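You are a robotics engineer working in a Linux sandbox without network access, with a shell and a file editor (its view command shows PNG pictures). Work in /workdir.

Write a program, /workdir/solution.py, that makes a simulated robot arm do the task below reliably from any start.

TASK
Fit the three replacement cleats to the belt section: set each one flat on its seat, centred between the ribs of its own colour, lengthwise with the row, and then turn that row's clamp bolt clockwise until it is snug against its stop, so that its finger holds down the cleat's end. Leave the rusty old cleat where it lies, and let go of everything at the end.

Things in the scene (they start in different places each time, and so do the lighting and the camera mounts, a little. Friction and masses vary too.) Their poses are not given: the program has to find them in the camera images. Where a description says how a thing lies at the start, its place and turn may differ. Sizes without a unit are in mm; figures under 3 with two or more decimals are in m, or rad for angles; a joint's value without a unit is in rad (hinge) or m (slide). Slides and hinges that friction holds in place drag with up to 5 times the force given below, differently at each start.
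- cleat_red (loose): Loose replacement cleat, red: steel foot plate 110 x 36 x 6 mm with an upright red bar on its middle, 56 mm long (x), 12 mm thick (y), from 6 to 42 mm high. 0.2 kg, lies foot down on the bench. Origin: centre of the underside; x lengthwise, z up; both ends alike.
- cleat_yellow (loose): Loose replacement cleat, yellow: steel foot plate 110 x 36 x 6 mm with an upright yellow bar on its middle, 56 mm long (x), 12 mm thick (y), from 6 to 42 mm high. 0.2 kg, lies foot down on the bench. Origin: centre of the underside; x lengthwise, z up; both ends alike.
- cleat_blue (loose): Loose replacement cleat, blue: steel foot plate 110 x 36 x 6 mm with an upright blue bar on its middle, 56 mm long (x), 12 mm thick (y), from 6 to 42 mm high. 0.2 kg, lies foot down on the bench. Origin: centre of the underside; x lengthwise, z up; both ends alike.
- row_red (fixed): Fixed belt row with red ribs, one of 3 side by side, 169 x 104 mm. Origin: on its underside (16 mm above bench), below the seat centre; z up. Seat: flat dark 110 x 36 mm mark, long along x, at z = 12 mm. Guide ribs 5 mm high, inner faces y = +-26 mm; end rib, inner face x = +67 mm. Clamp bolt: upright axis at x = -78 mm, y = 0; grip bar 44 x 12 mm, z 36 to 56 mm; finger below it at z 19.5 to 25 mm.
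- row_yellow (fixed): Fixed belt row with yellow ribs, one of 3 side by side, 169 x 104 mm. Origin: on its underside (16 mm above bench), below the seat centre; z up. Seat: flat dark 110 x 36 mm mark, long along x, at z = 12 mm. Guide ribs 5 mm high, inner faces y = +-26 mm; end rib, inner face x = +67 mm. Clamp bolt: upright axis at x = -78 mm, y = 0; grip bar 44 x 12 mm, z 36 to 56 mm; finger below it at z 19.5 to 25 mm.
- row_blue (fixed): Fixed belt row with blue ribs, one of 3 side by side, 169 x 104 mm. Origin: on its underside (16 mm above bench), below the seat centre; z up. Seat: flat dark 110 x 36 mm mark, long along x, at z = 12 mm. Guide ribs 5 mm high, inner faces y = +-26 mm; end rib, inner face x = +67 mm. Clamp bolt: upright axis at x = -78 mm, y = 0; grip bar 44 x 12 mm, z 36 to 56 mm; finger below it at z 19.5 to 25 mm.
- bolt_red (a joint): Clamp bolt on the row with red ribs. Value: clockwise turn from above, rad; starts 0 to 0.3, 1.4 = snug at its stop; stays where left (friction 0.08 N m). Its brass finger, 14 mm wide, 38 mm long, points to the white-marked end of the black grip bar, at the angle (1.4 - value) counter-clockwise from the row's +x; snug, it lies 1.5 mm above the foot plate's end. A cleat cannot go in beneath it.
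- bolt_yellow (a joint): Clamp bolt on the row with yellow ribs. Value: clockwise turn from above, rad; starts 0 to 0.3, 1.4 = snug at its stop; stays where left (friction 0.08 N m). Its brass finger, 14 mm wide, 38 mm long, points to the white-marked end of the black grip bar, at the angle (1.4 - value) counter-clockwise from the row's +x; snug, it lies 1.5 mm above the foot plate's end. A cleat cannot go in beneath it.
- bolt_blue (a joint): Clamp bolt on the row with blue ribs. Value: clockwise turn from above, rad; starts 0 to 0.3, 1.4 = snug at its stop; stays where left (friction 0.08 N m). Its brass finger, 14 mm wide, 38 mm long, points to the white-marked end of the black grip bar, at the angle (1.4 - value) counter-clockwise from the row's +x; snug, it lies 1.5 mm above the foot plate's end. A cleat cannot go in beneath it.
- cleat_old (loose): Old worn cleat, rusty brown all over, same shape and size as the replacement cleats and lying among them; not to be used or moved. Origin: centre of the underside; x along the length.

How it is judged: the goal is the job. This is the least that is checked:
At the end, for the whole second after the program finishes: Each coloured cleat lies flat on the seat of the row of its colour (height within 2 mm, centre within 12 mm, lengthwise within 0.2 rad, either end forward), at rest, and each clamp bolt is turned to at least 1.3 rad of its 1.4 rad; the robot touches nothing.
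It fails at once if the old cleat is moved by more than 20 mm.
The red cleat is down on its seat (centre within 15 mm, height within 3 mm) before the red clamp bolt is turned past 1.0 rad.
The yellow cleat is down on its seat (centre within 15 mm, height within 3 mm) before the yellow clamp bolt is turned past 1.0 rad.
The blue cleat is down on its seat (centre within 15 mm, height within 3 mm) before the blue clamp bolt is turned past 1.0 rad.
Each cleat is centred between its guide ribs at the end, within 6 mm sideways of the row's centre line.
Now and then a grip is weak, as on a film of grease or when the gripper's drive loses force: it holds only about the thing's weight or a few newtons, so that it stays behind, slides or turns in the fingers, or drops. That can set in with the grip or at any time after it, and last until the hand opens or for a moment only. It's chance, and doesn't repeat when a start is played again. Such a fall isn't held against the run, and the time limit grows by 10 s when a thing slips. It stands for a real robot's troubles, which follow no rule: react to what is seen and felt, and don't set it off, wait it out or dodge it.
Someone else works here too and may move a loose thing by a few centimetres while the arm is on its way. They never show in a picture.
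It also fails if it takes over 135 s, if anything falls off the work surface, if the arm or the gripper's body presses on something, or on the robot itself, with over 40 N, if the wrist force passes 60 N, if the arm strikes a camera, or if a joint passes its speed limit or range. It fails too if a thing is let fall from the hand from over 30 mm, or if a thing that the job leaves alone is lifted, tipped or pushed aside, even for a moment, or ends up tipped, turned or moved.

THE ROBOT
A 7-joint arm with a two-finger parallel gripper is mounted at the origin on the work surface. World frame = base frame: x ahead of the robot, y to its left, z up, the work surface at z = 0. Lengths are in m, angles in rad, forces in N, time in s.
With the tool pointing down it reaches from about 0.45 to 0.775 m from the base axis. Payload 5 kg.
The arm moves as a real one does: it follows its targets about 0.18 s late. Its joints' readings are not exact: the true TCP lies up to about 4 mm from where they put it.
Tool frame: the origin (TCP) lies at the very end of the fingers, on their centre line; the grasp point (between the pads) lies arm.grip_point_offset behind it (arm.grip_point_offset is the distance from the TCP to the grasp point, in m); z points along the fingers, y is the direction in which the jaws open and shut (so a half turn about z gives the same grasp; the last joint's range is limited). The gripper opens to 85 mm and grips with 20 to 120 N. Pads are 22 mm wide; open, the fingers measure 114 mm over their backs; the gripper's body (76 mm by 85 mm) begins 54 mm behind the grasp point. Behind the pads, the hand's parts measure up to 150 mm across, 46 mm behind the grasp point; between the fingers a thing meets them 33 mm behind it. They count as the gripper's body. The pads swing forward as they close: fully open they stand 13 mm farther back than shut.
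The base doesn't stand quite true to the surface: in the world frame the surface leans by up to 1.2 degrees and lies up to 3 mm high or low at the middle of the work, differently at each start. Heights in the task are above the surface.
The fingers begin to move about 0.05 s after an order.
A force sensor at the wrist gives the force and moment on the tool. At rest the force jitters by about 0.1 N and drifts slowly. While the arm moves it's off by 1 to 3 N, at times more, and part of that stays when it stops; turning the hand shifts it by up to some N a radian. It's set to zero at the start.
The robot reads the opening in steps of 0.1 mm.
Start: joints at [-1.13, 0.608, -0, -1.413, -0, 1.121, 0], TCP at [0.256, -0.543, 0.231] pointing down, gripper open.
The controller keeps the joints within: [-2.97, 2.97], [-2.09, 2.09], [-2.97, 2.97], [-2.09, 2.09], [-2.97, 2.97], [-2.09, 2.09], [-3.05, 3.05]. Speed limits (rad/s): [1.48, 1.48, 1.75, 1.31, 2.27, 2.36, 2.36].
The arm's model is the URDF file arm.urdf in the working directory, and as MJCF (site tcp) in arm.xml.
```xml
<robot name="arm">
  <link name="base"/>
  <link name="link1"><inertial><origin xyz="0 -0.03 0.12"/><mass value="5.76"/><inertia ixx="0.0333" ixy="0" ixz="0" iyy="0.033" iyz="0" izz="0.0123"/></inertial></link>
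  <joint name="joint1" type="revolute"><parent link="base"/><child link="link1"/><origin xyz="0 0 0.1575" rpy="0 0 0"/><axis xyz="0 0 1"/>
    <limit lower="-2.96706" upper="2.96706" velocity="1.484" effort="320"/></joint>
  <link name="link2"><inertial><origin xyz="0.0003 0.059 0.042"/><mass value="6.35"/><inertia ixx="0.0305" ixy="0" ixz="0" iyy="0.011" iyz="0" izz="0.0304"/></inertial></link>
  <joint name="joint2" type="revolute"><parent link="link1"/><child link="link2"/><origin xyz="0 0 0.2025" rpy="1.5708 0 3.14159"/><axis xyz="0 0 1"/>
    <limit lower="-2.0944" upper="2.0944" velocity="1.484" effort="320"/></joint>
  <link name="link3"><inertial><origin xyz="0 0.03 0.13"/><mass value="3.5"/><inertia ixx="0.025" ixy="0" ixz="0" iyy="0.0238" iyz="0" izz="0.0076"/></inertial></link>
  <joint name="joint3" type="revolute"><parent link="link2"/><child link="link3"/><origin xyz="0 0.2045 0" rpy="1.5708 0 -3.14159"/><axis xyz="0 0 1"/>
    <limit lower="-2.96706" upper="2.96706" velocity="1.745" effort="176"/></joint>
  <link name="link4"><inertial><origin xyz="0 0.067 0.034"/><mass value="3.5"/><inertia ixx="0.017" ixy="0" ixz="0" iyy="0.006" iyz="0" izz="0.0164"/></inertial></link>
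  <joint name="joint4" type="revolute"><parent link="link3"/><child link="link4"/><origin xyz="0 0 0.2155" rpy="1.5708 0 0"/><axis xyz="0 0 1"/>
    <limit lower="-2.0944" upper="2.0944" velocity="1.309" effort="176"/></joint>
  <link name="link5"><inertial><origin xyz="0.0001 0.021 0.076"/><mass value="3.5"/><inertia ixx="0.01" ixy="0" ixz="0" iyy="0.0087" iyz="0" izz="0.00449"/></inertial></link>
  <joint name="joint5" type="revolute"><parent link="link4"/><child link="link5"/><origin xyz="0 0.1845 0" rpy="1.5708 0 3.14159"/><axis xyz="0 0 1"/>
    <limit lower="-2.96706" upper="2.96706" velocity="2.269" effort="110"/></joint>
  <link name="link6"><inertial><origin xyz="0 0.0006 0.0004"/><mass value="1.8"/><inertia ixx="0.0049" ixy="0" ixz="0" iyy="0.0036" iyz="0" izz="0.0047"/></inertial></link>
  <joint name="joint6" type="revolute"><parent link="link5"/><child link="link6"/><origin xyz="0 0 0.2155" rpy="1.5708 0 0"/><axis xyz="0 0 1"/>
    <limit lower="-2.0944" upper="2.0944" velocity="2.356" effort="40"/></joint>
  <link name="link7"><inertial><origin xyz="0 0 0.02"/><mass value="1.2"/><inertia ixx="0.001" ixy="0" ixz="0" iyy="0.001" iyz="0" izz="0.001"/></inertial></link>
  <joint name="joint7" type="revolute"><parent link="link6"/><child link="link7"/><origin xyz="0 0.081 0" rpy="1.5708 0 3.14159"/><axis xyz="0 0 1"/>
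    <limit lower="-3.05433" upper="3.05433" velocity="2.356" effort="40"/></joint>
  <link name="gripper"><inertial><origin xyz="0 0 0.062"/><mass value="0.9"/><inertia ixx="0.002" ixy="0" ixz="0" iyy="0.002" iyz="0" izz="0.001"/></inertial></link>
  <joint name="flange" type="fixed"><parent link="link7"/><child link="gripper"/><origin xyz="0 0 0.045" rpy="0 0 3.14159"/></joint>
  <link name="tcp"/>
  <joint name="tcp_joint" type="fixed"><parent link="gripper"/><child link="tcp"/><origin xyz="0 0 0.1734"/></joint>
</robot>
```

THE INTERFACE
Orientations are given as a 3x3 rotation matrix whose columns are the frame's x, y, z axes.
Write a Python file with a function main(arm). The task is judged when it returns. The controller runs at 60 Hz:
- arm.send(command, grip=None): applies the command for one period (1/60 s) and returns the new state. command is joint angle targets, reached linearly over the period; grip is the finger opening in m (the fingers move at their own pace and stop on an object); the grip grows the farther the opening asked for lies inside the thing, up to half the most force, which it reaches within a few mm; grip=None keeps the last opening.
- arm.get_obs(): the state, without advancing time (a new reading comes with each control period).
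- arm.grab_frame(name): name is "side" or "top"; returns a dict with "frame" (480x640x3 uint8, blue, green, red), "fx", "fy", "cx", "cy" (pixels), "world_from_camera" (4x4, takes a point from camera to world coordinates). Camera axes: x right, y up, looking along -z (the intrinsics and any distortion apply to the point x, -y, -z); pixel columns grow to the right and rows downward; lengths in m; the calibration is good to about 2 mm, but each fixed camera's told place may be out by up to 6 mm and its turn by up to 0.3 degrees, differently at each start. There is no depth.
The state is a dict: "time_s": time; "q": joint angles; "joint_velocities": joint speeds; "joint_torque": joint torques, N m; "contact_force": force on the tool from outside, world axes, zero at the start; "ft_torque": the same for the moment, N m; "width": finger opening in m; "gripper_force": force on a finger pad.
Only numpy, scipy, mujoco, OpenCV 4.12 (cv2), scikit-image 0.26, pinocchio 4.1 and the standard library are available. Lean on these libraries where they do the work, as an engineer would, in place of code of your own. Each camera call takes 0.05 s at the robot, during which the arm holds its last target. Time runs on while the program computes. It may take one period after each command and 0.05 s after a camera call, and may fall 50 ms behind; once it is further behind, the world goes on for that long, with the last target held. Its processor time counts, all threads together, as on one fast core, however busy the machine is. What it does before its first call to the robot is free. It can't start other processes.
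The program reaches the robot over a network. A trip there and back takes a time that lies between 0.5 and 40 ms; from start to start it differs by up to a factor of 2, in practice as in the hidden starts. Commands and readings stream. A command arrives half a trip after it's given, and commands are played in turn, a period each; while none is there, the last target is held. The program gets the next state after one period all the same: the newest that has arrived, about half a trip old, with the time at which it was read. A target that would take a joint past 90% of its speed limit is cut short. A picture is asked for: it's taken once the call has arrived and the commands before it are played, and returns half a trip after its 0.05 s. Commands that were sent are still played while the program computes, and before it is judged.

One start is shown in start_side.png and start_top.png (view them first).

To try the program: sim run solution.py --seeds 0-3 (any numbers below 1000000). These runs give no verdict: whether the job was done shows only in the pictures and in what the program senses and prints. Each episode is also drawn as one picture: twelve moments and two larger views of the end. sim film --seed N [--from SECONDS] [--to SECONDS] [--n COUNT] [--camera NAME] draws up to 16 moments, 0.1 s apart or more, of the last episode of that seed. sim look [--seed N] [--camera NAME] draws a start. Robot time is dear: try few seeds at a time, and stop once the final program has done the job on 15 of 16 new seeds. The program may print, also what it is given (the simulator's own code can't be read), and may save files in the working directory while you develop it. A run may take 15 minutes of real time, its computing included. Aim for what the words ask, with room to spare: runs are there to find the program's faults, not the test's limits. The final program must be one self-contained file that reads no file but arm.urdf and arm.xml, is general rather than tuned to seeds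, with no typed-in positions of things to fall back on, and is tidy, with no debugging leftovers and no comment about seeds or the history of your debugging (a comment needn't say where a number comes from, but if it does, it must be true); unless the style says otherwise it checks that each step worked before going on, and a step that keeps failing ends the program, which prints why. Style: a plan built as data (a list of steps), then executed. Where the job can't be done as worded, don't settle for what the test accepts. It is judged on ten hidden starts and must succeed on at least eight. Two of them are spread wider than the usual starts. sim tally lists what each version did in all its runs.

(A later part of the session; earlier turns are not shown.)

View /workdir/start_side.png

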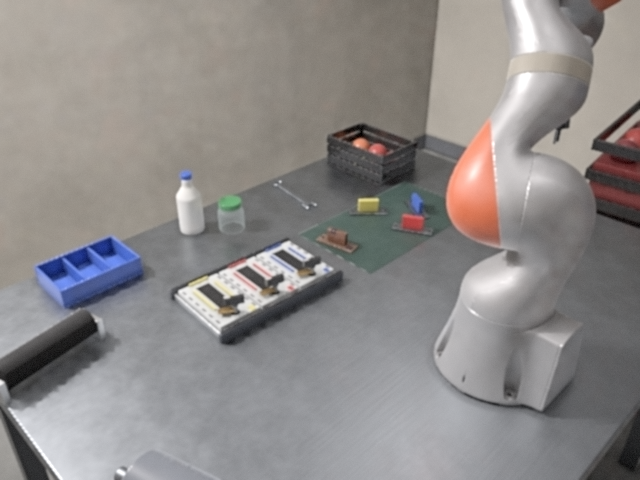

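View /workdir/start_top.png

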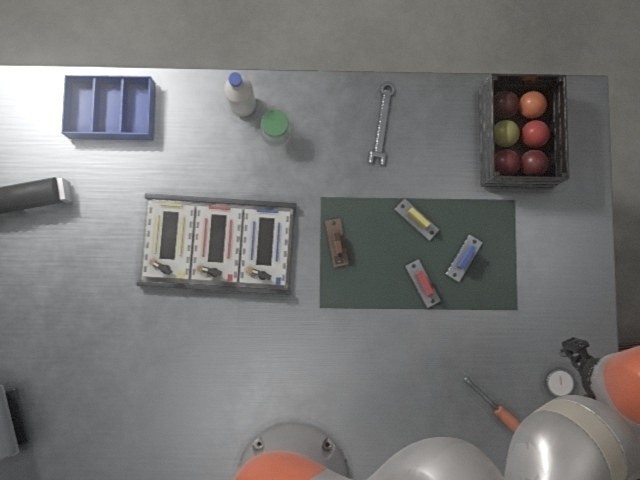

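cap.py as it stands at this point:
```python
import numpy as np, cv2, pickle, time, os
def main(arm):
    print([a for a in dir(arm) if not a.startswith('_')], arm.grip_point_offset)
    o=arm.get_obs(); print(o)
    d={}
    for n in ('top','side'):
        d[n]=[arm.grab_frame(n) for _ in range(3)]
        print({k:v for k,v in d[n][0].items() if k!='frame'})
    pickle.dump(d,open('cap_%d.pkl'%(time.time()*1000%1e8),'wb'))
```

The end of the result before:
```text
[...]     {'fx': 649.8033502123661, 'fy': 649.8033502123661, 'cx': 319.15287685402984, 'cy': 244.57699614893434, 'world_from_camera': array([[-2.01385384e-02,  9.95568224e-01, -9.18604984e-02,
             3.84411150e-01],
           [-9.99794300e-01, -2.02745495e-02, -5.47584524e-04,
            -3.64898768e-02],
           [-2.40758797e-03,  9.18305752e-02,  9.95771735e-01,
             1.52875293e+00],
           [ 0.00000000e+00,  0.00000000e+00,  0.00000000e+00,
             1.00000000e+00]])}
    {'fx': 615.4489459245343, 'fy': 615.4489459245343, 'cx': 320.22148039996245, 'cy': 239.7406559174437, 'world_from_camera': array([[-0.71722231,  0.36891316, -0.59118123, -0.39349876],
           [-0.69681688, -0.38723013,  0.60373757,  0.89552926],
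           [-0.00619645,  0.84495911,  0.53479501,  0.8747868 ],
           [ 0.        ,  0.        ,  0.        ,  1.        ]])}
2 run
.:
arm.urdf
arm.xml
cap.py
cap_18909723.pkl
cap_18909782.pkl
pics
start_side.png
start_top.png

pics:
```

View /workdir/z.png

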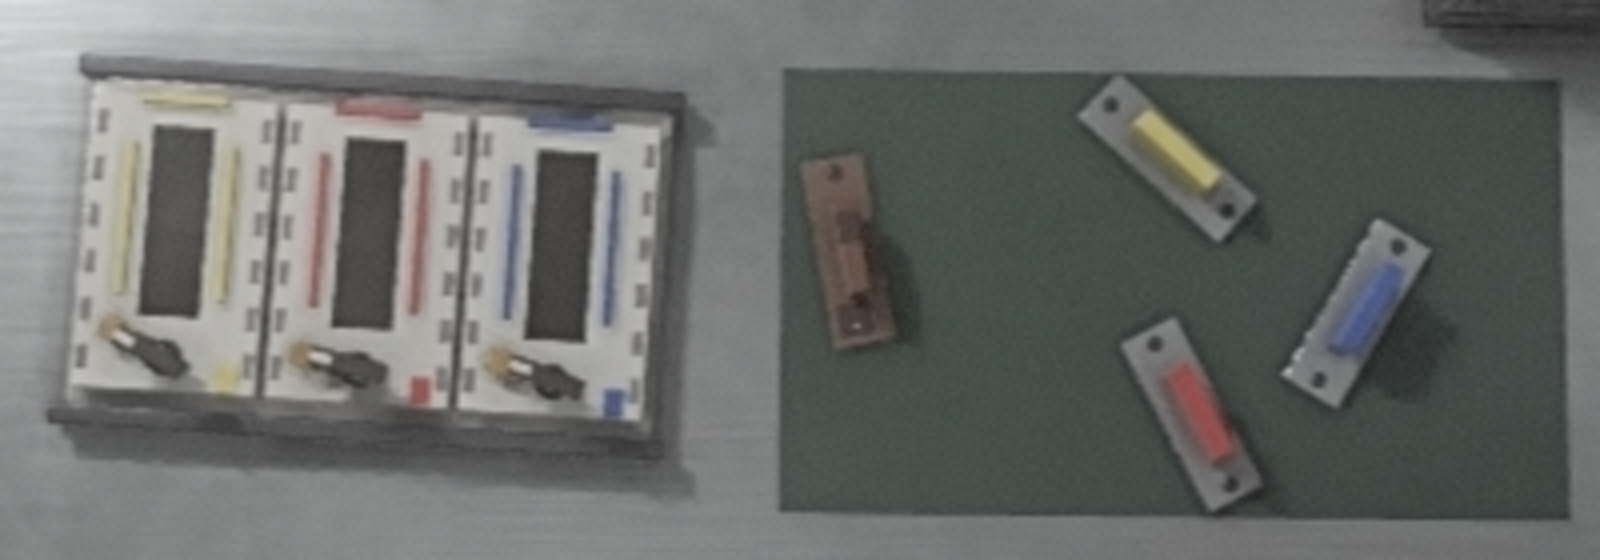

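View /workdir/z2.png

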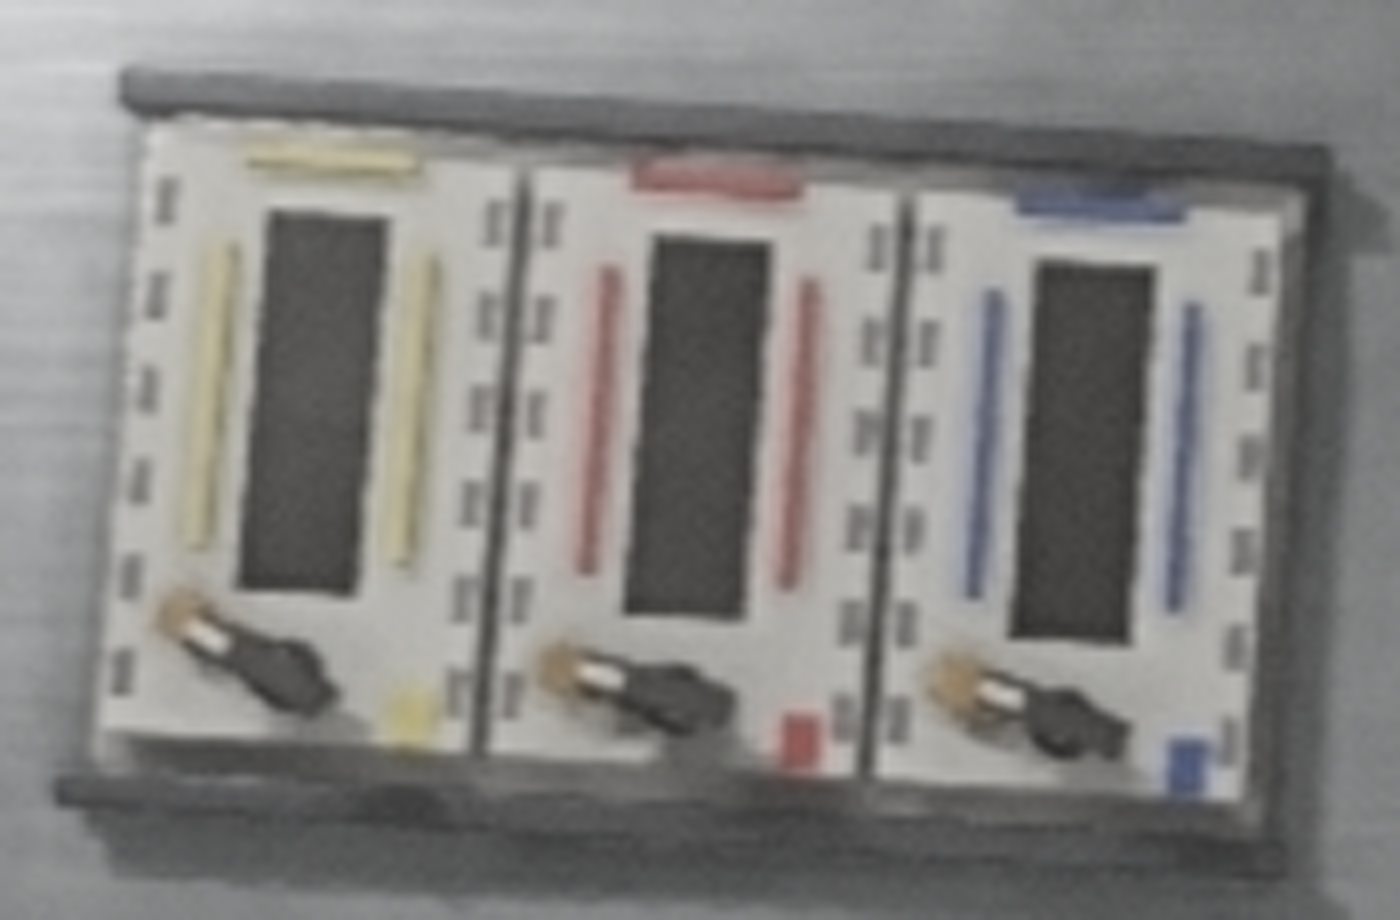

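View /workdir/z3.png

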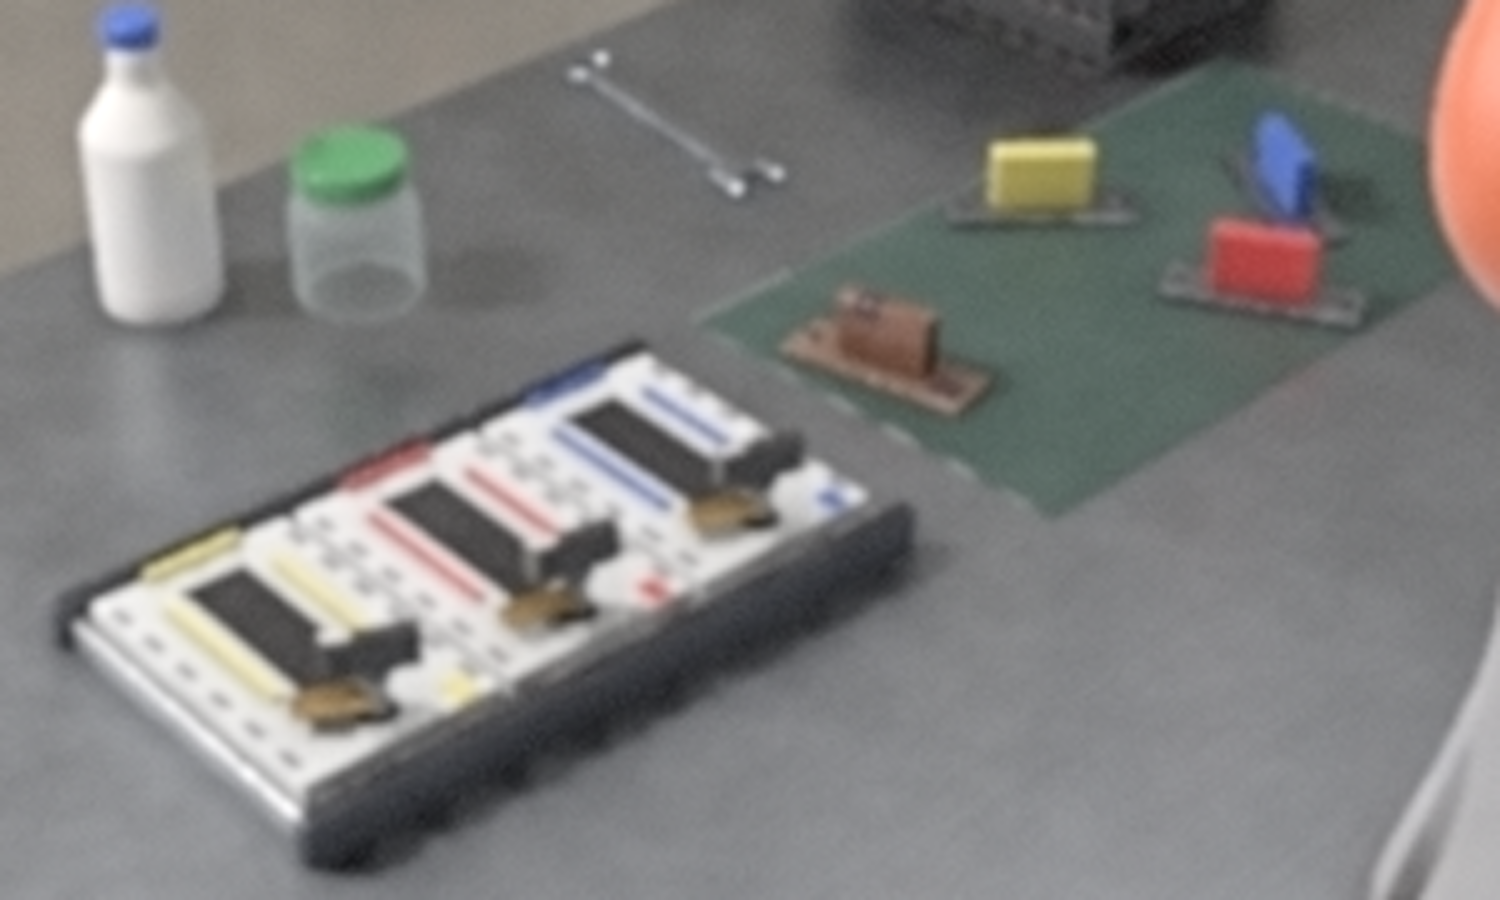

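```bash
cd /workdir; mkdir -p caps; mv cap_*.pkl caps/; sed -i '/print/d; s/    d={}/    d={}/; s#cap_%d#caps/cap_%d#' cap.py; cat cap.py; sim run cap.py --seeds 2-11 | grep -c ran; ls caps; python3 -c "
import cv2,glob,pickle,numpy as np
D=[pickle.load(open(f,'rb')) for f in sorted(glob.glob('caps/*'))]
for n in ('top','side'):
  I=[d[n][0]['frame'] for d in D]
  cv2.imwrite('m_%s.png'%n,np.vstack([np.hstack(I[i:i+3]) for i in range(0,12,3)]))
"
```

View /workdir/m_top.png

View /workdir/m_side.png

```text
import numpy as np, cv2, pickle, time, os
def main(arm):
    d={}
    for n in ('top','side'):
        d[n]=[arm.grab_frame(n) for _ in range(3)]
    pickle.dump(d,open('caps/cap_%d.pkl'%(time.time()*1000%1e8),'wb'))
10
cap_18909723.pkl
cap_18909782.pkl
cap_18926382.pkl
cap_18926389.pkl
cap_18926454.pkl
cap_18926563.pkl
cap_18930702.pkl
cap_18930711.pkl
cap_18930956.pkl
cap_18931323.pkl
cap_18934795.pkl
cap_18934909.pkl
```

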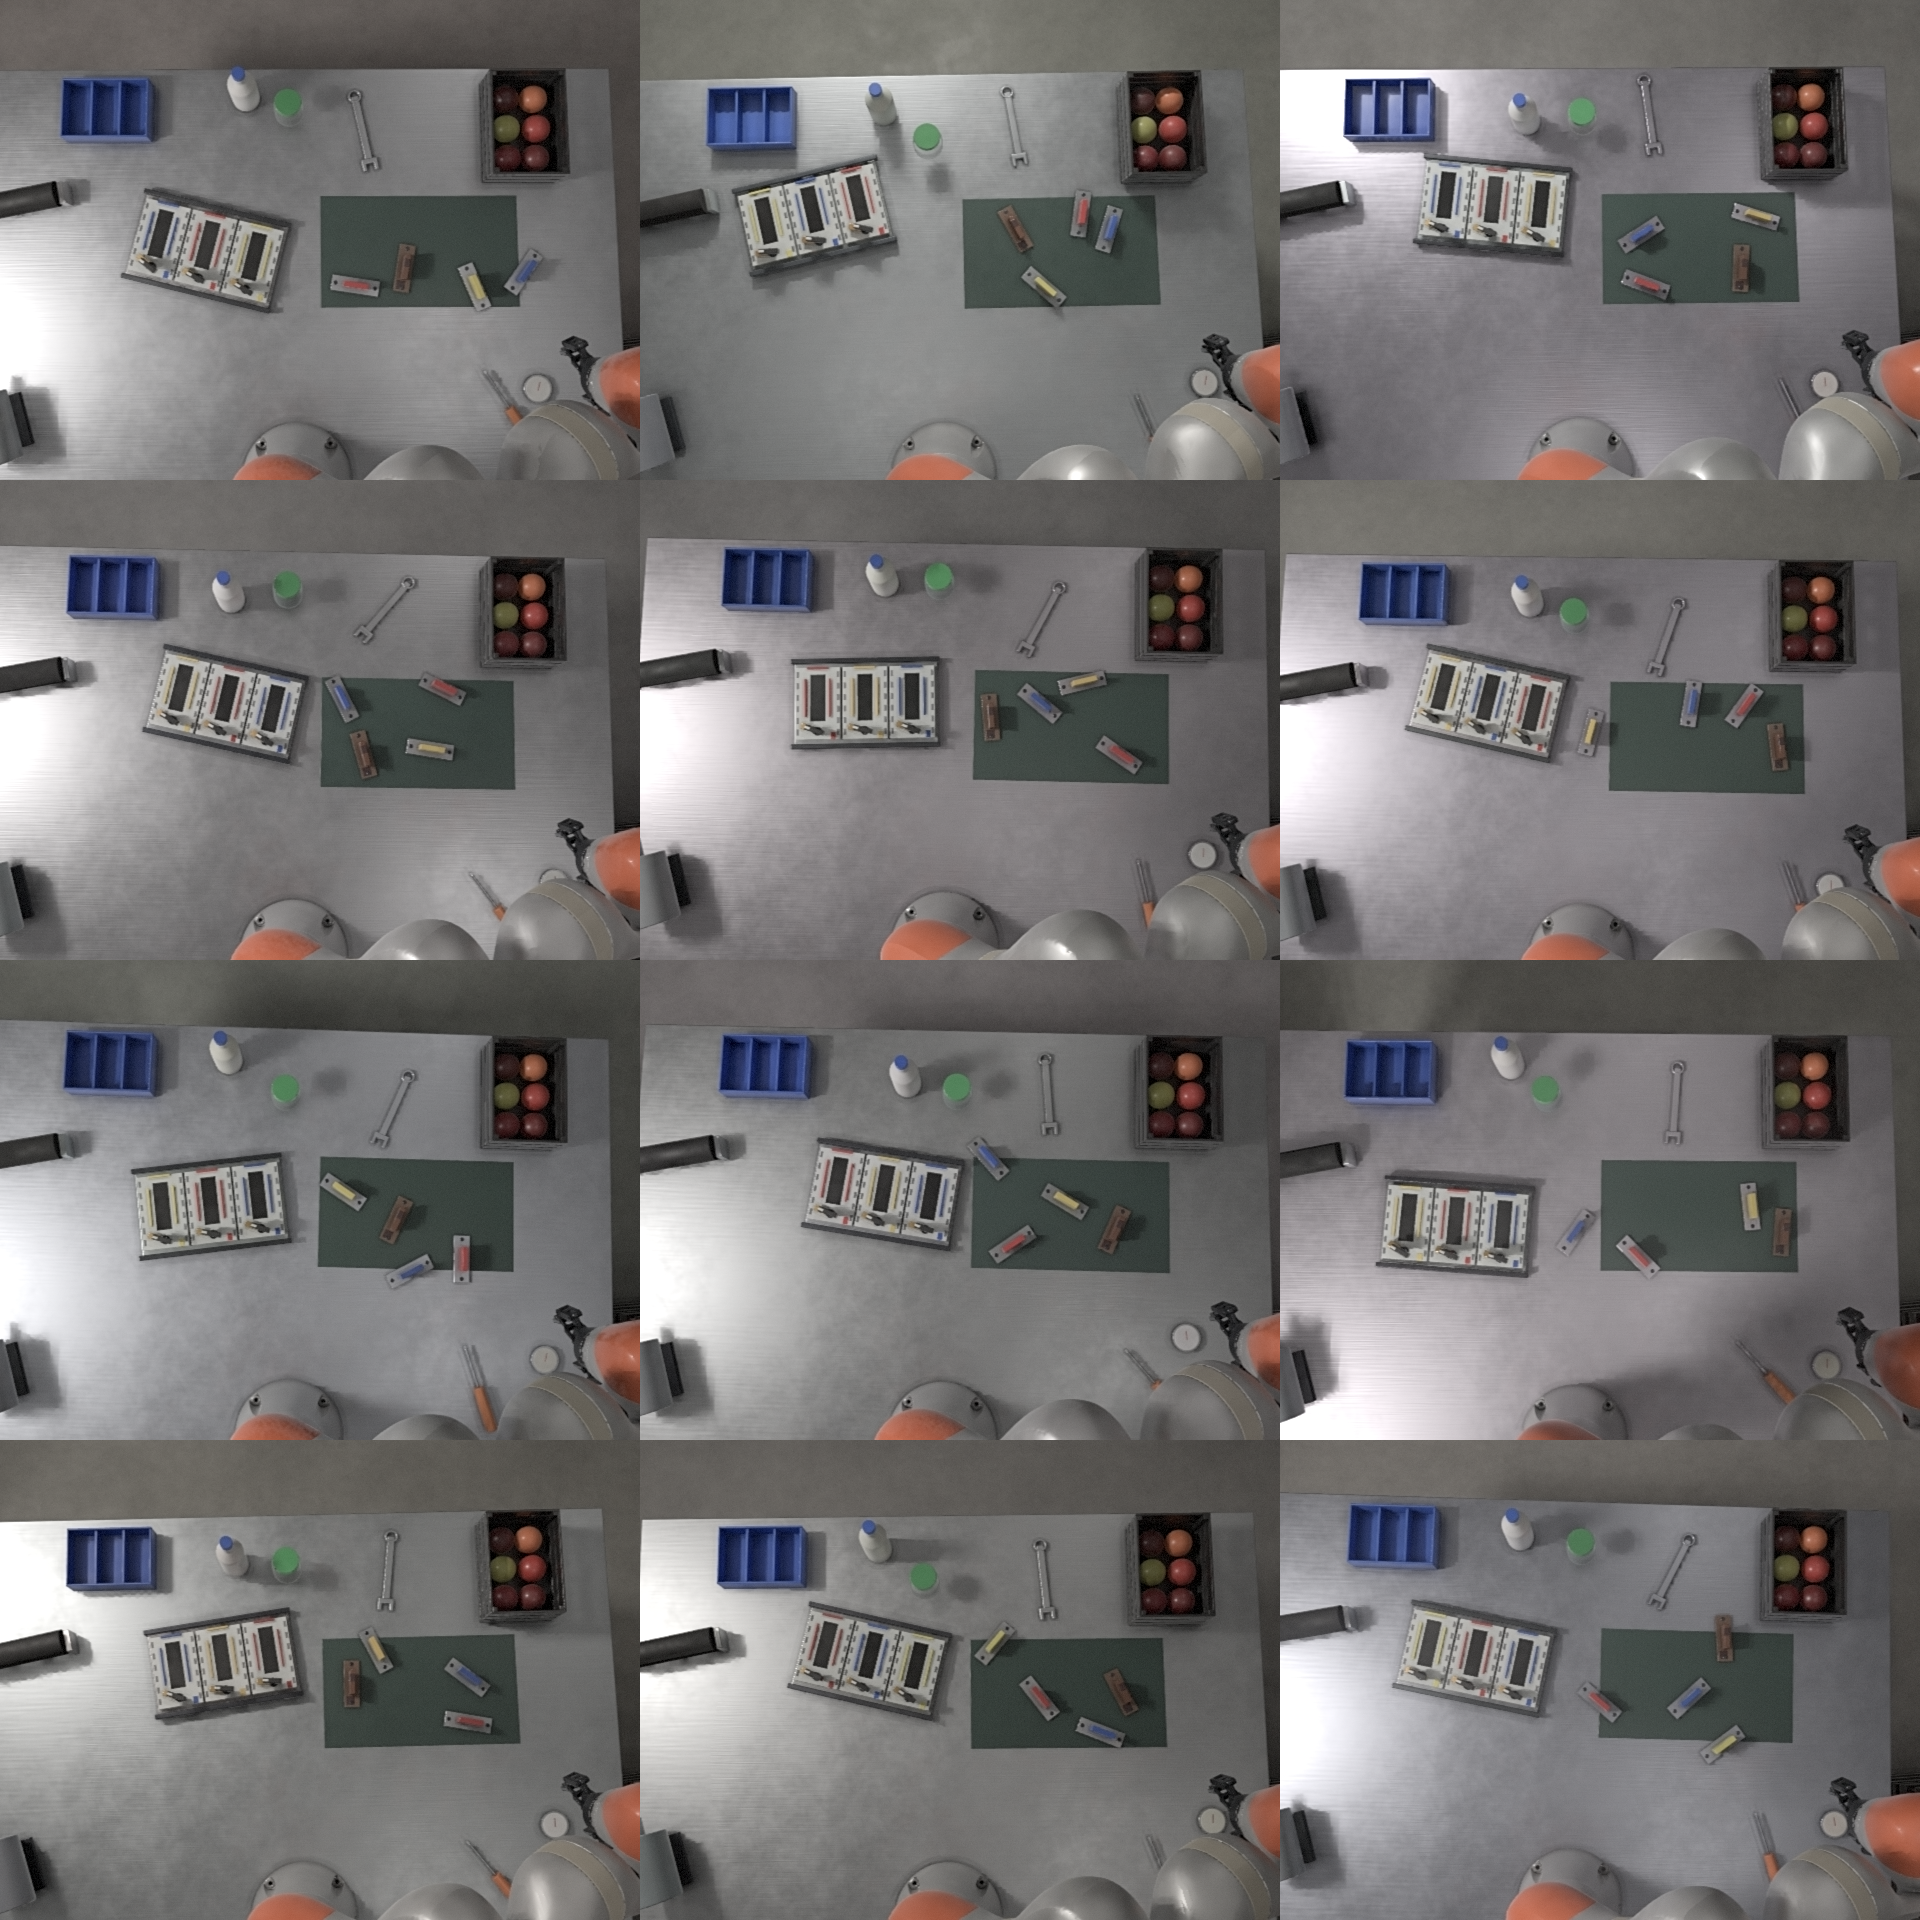

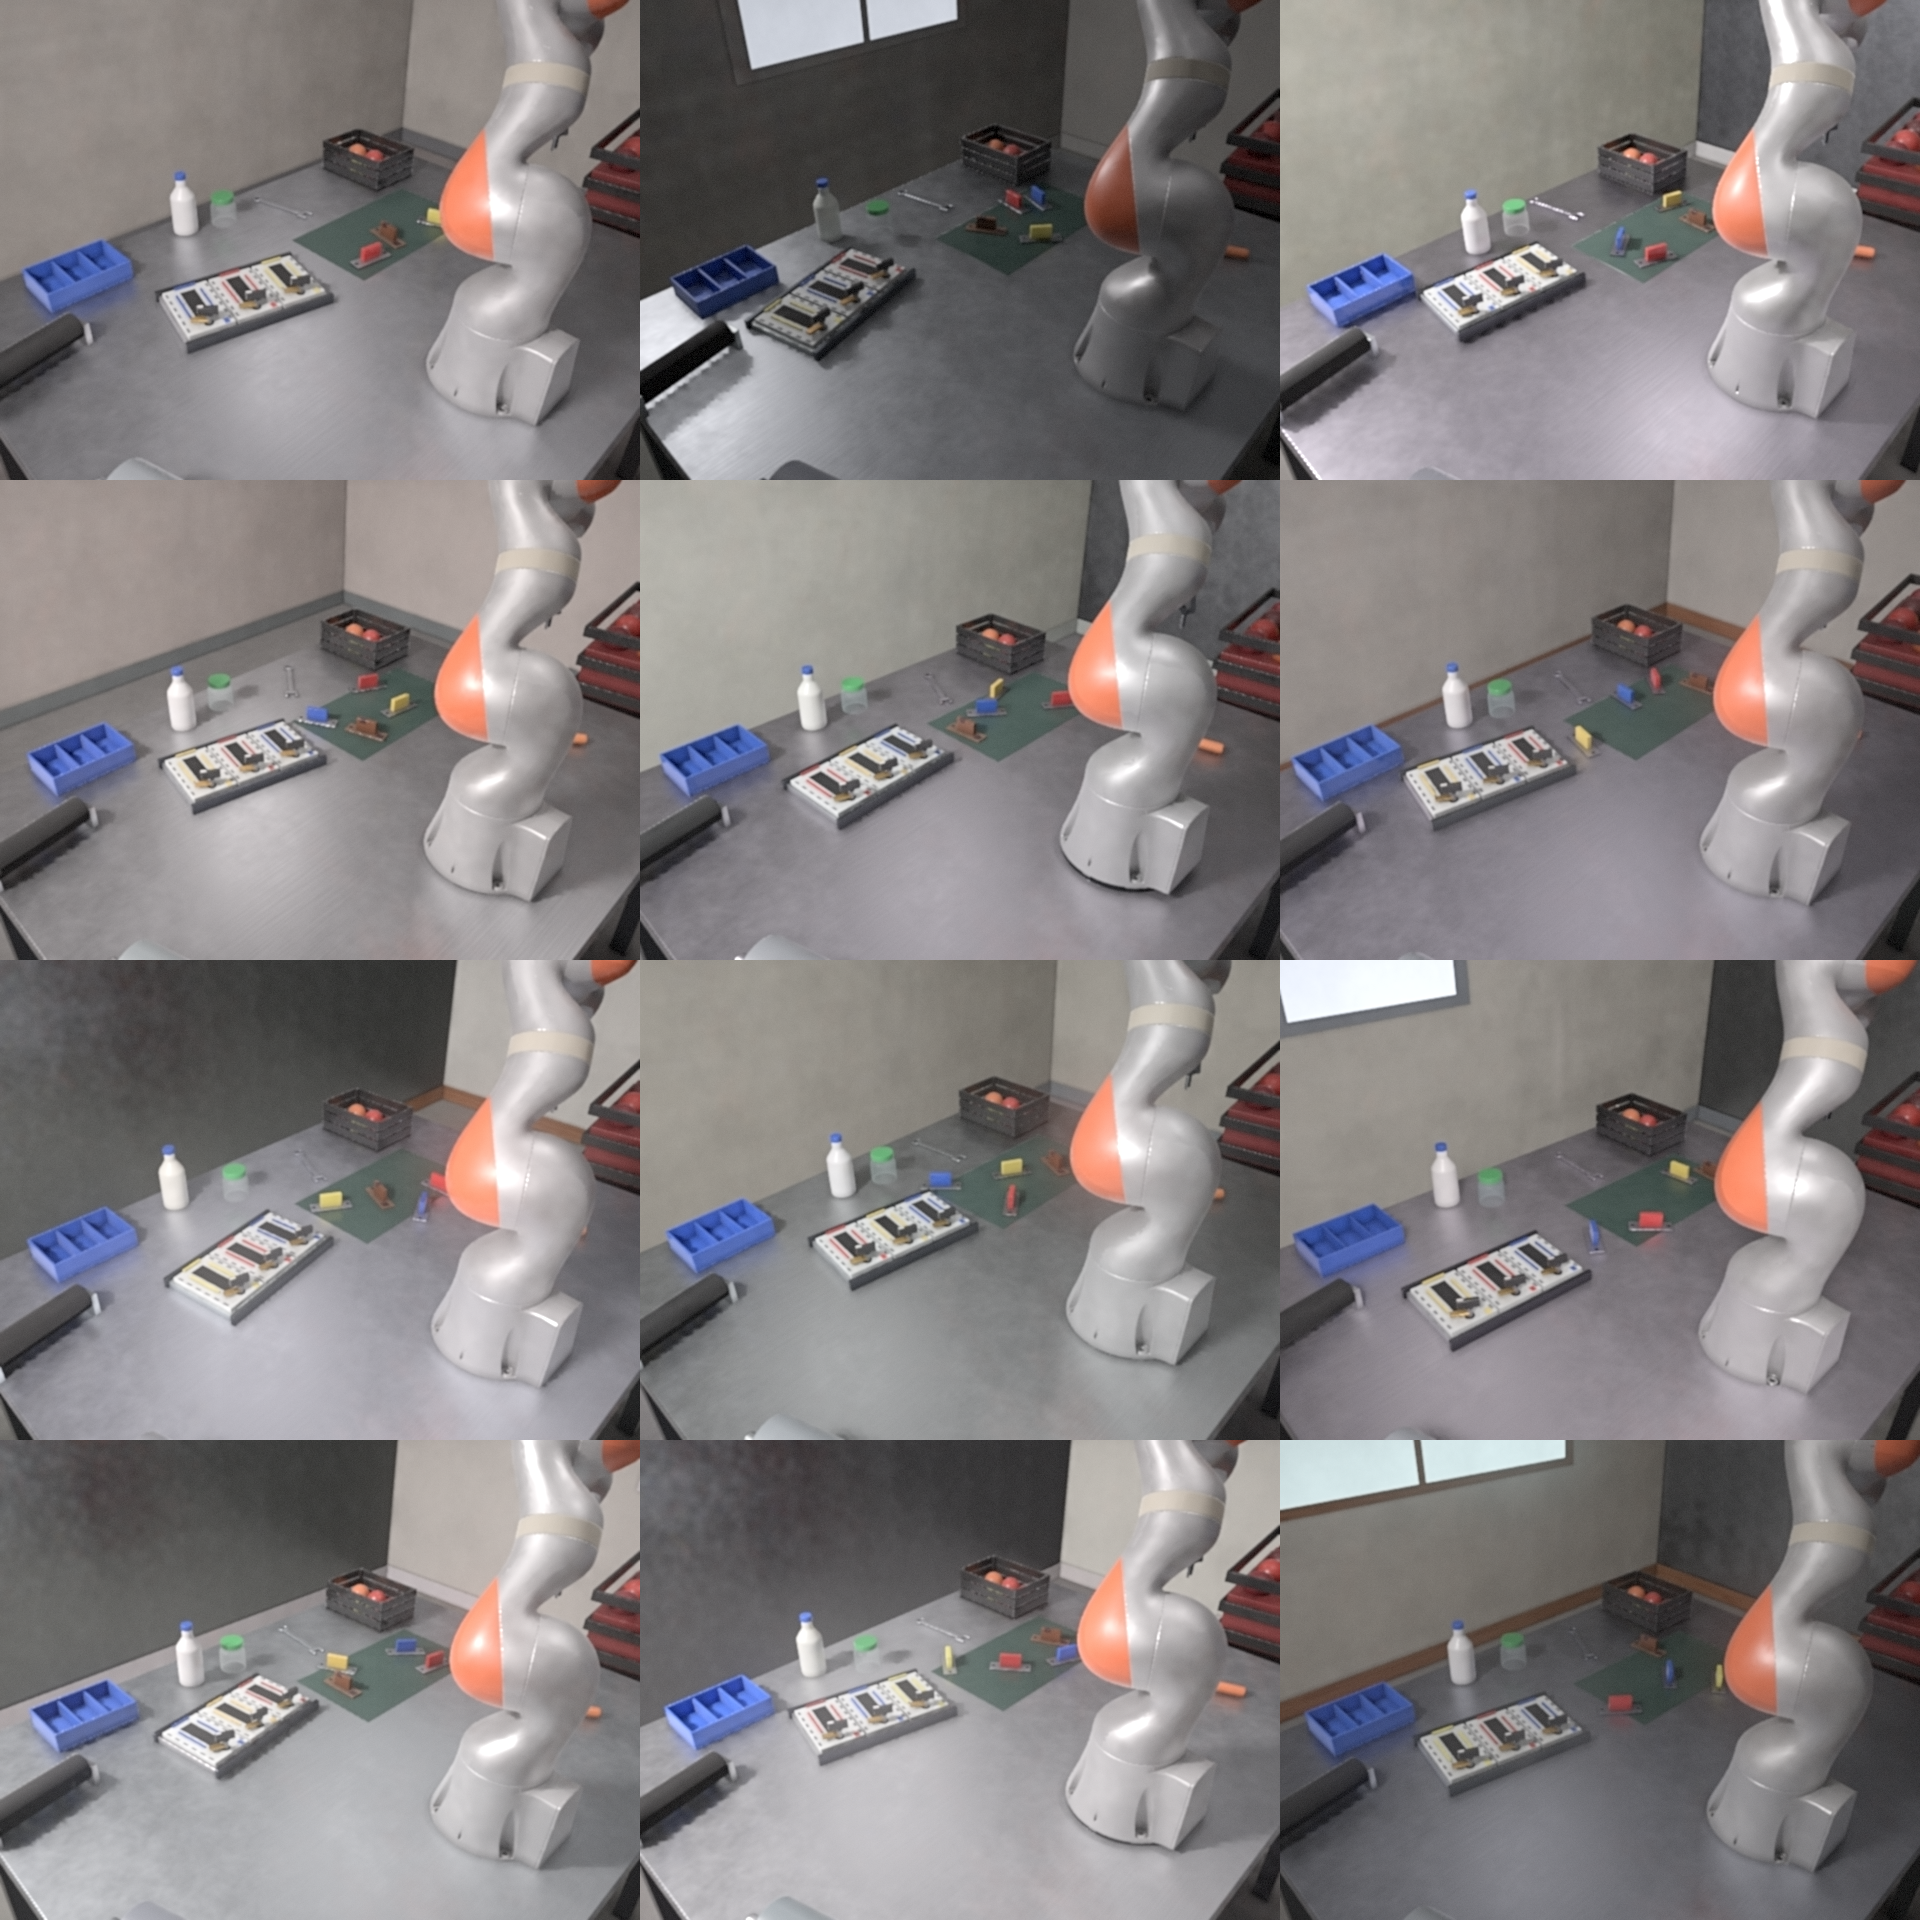

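```bash
cd /workdir; cat > v0.py <<'E'
import cv2,glob,pickle,numpy as np
D=[pickle.load(open(f,'rb')) for f in sorted(glob.glob('caps/*'))]
def proj(f,P):
    T=f['world_from_camera'];c=(P-T[:3,3])@T[:3,:3]
    return np.stack([f['cx']+f['fx']*c[...,0]/-c[...,2],f['cy']+f['fy']*c[...,1]/c[...,2]],-1)
def rect(f,img,c,yaw,z,hx,hy,res):
    u,v=np.meshgrid(np.arange(-hx,hx+1e-9,res),np.arange(hy,-hy-1e-9,-res))
    P=np.stack([c[0]+u*np.cos(yaw)-v*np.sin(yaw),c[1]+u*np.sin(yaw)+v*np.cos(yaw),u*0+z],-1)
    return cv2.remap(img,proj(f,P).astype(np.float32),None,cv2.INTER_CUBIC)
if __name__=='__main__':
  out=[]
  for d in D:
    f=d['top'][0];img=np.mean([x['frame'] for x in d['top']],0).astype(np.uint8)
    R=rect(f,img,(0.6,0),0,0.028,0.35,0.7,0.001)
    g=cv2.cvtColor(R,cv2.COLOR_BGR2GRAY)
    cl=cv2.morphologyEx(g,cv2.MORPH_CLOSE,np.ones((61,61)))
    m=cv2.morphologyEx((g<0.62*cl).astype(np.uint8),cv2.MORPH_OPEN,np.ones((9,9)))
    S=[]
    for c in cv2.findContours(m,cv2.RETR_LIST,cv2.CHAIN_APPROX_NONE)[0]:
        (u,v),(a,b),t=cv2.minAreaRect(c)
        if a<b:a,b,t=b,a,t-90
        if 100<a<120 and 28<b<44: S.append((0.25+u/1e3,0.7-v/1e3,-np.radians((t+90)%180-90),a,b))
    print(np.round(S,3).tolist())
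    s=[s for s in S if s[1]>0][1]
    out.append(rect(f,img,s[:2],s[2],0.028,0.12,0.06,0.0004))
  cv2.imwrite('z.png',np.vstack([np.hstack(out[i:i+3]) for i in range(0,12,3)]))
  a=D[0]['top'][0]['frame'].astype(float)-D[0]['top'][1]['frame'];print(a.std())
E
python3 v0.py
```

View /workdir/z.png

```text
[[0.503, 0.098, -0.245, 109.869, 35.41], [0.53, 0.206, -0.242, 109.905, 35.439], [0.556, 0.313, -0.232, 111.064, 36.027]]
[[0.638, 0.2, 0.221, 108.244, 34.585], [0.614, 0.307, 0.219, 108.682, 35.034], [0.589, 0.414, 0.222, 108.62, 34.833]]
[[0.612, 0.086, -0.111, 108.996, 35.007], [0.625, 0.196, -0.111, 109.217, 35.007], [0.638, 0.306, -0.109, 109.177, 35.103]]
[[0.568, 0.058, -0.197, 109.825, 35.693], [0.59, 0.167, -0.201, 109.798, 35.733], [0.613, 0.275, -0.205, 109.798, 35.489]]
[[0.571, 0.085, 0.042, 109.655, 34.595], [0.566, 0.195, 0.04, 108.953, 34.972], [0.562, 0.305, 0.038, 108.564, 35.164]]
[[0.567, 0.122, -0.217, 109.658, 34.842], [0.59, 0.229, -0.216, 109.39, 35.152], [0.614, 0.336, -0.215, 108.555, 34.657]]
[[0.543, 0.084, 0.142, 109.46, 35.497], [0.527, 0.194, 0.139, 109.336, 35.194], [0.512, 0.302, 0.142, 109.319, 35.214]]
[[0.542, 0.038, -0.129, 109.473, 35.426], [0.557, 0.147, -0.133, 109.63, 35.222], [0.572, 0.257, -0.134, 109.893, 35.087]]
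[[0.482, 0.166, -0.043, 110.027, 35.827]]
Traceback (most recent call last):
  File "/workdir/v0.py", line 24, in <module>
    s=[s for s in S if s[1]>0][1]
      ~~~~~~~~~~~~~~~~~~~~~~~~^^^
IndexError: list index out of range
```

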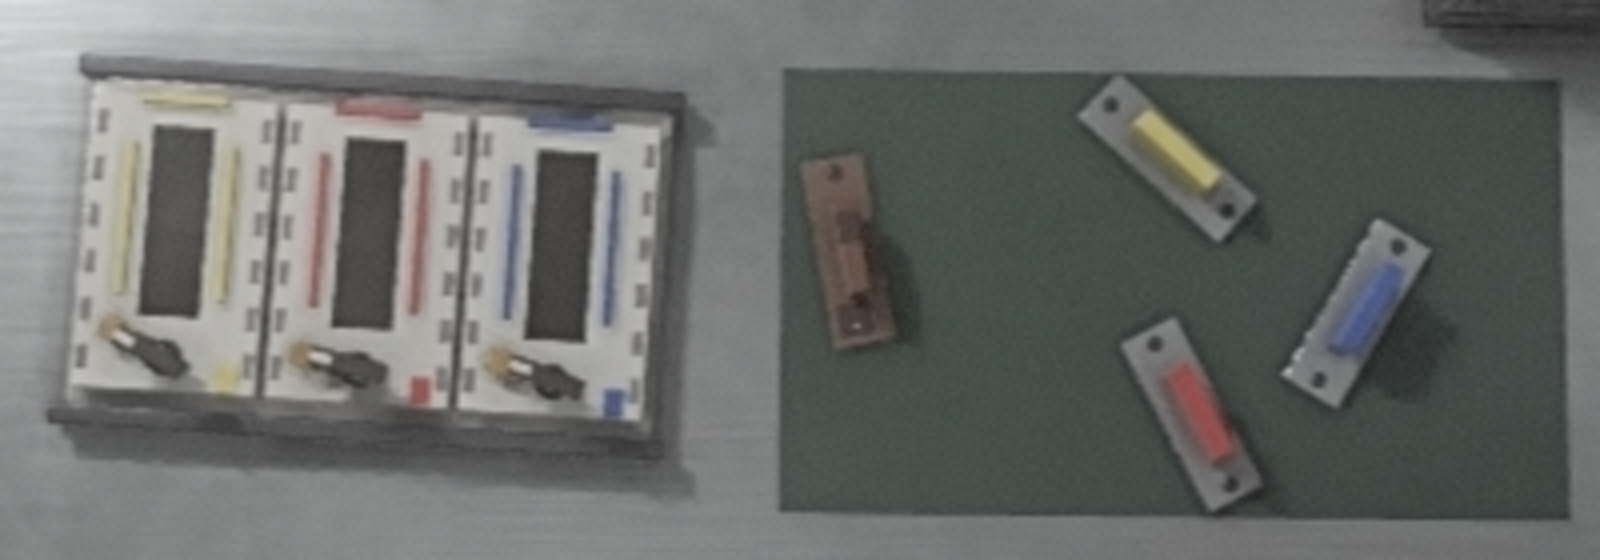

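```bash
cd /workdir; sed -i 's/np.ones((9,9))/cv2.getStructuringElement(cv2.MORPH_ELLIPSE,(27,27))/' v0.py; python3 v0.py
```

View /workdir/z.png

```text
[[0.406, -0.11, 1.571, 107.0, 40.0], [0.503, 0.098, -0.245, 109.141, 34.925], [0.53, 0.206, -0.245, 109.141, 34.925], [0.557, 0.313, -0.245, 109.626, 35.168]]
[[0.638, 0.2, 0.22, 108.144, 34.203], [0.613, 0.307, 0.219, 108.357, 34.383], [0.589, 0.414, 0.219, 108.574, 34.383]]
[[0.612, 0.086, -0.118, 109.016, 34.755], [0.625, 0.196, -0.108, 109.202, 34.744], [0.638, 0.305, -0.109, 108.755, 34.938]]
[[0.568, 0.058, -0.203, 109.44, 34.962], [0.59, 0.167, -0.209, 109.651, 34.861], [0.613, 0.275, -0.204, 109.238, 34.342]]
[[0.571, 0.085, 0.043, 109.592, 34.706], [0.566, 0.195, 0.037, 108.518, 34.976], [0.562, 0.305, 0.043, 108.54, 35.5]]
[[0.567, 0.122, -0.219, 108.791, 34.167], [0.591, 0.229, -0.219, 108.682, 34.6], [0.614, 0.336, -0.219, 108.14, 34.058]]
[[0.543, 0.084, 0.145, 108.889, 35.355], [0.528, 0.194, 0.142, 109.177, 34.79], [0.512, 0.302, 0.142, 109.036, 35.214]]
[[0.542, 0.038, -0.131, 108.772, 34.998], [0.557, 0.148, -0.129, 109.638, 34.82], [0.572, 0.257, -0.128, 109.541, 35.012]]
[[0.483, 0.166, -0.061, 109.284, 34.664], [0.488, 0.276, -0.045, 110.613, 35.236], [0.495, 0.386, -0.038, 109.996, 36.435]]
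[[0.408, -0.382, 1.571, 104.0, 40.0], [0.62, 0.073, 0.134, 108.715, 34.631], [0.605, 0.181, 0.134, 108.312, 34.42], [0.59, 0.29, 0.133, 108.44, 34.296]]
[[0.567, 0.071, -0.233, 108.908, 34.813], [0.592, 0.177, -0.228, 108.976, 34.792], [0.618, 0.284, -0.234, 108.723, 34.372]]
[[0.551, 0.129, -0.18, 108.405, 34.346], [0.571, 0.238, -0.183, 108.853, 34.388], [0.591, 0.346, -0.186, 108.853, 34.059]]
2.3260600434078933
```

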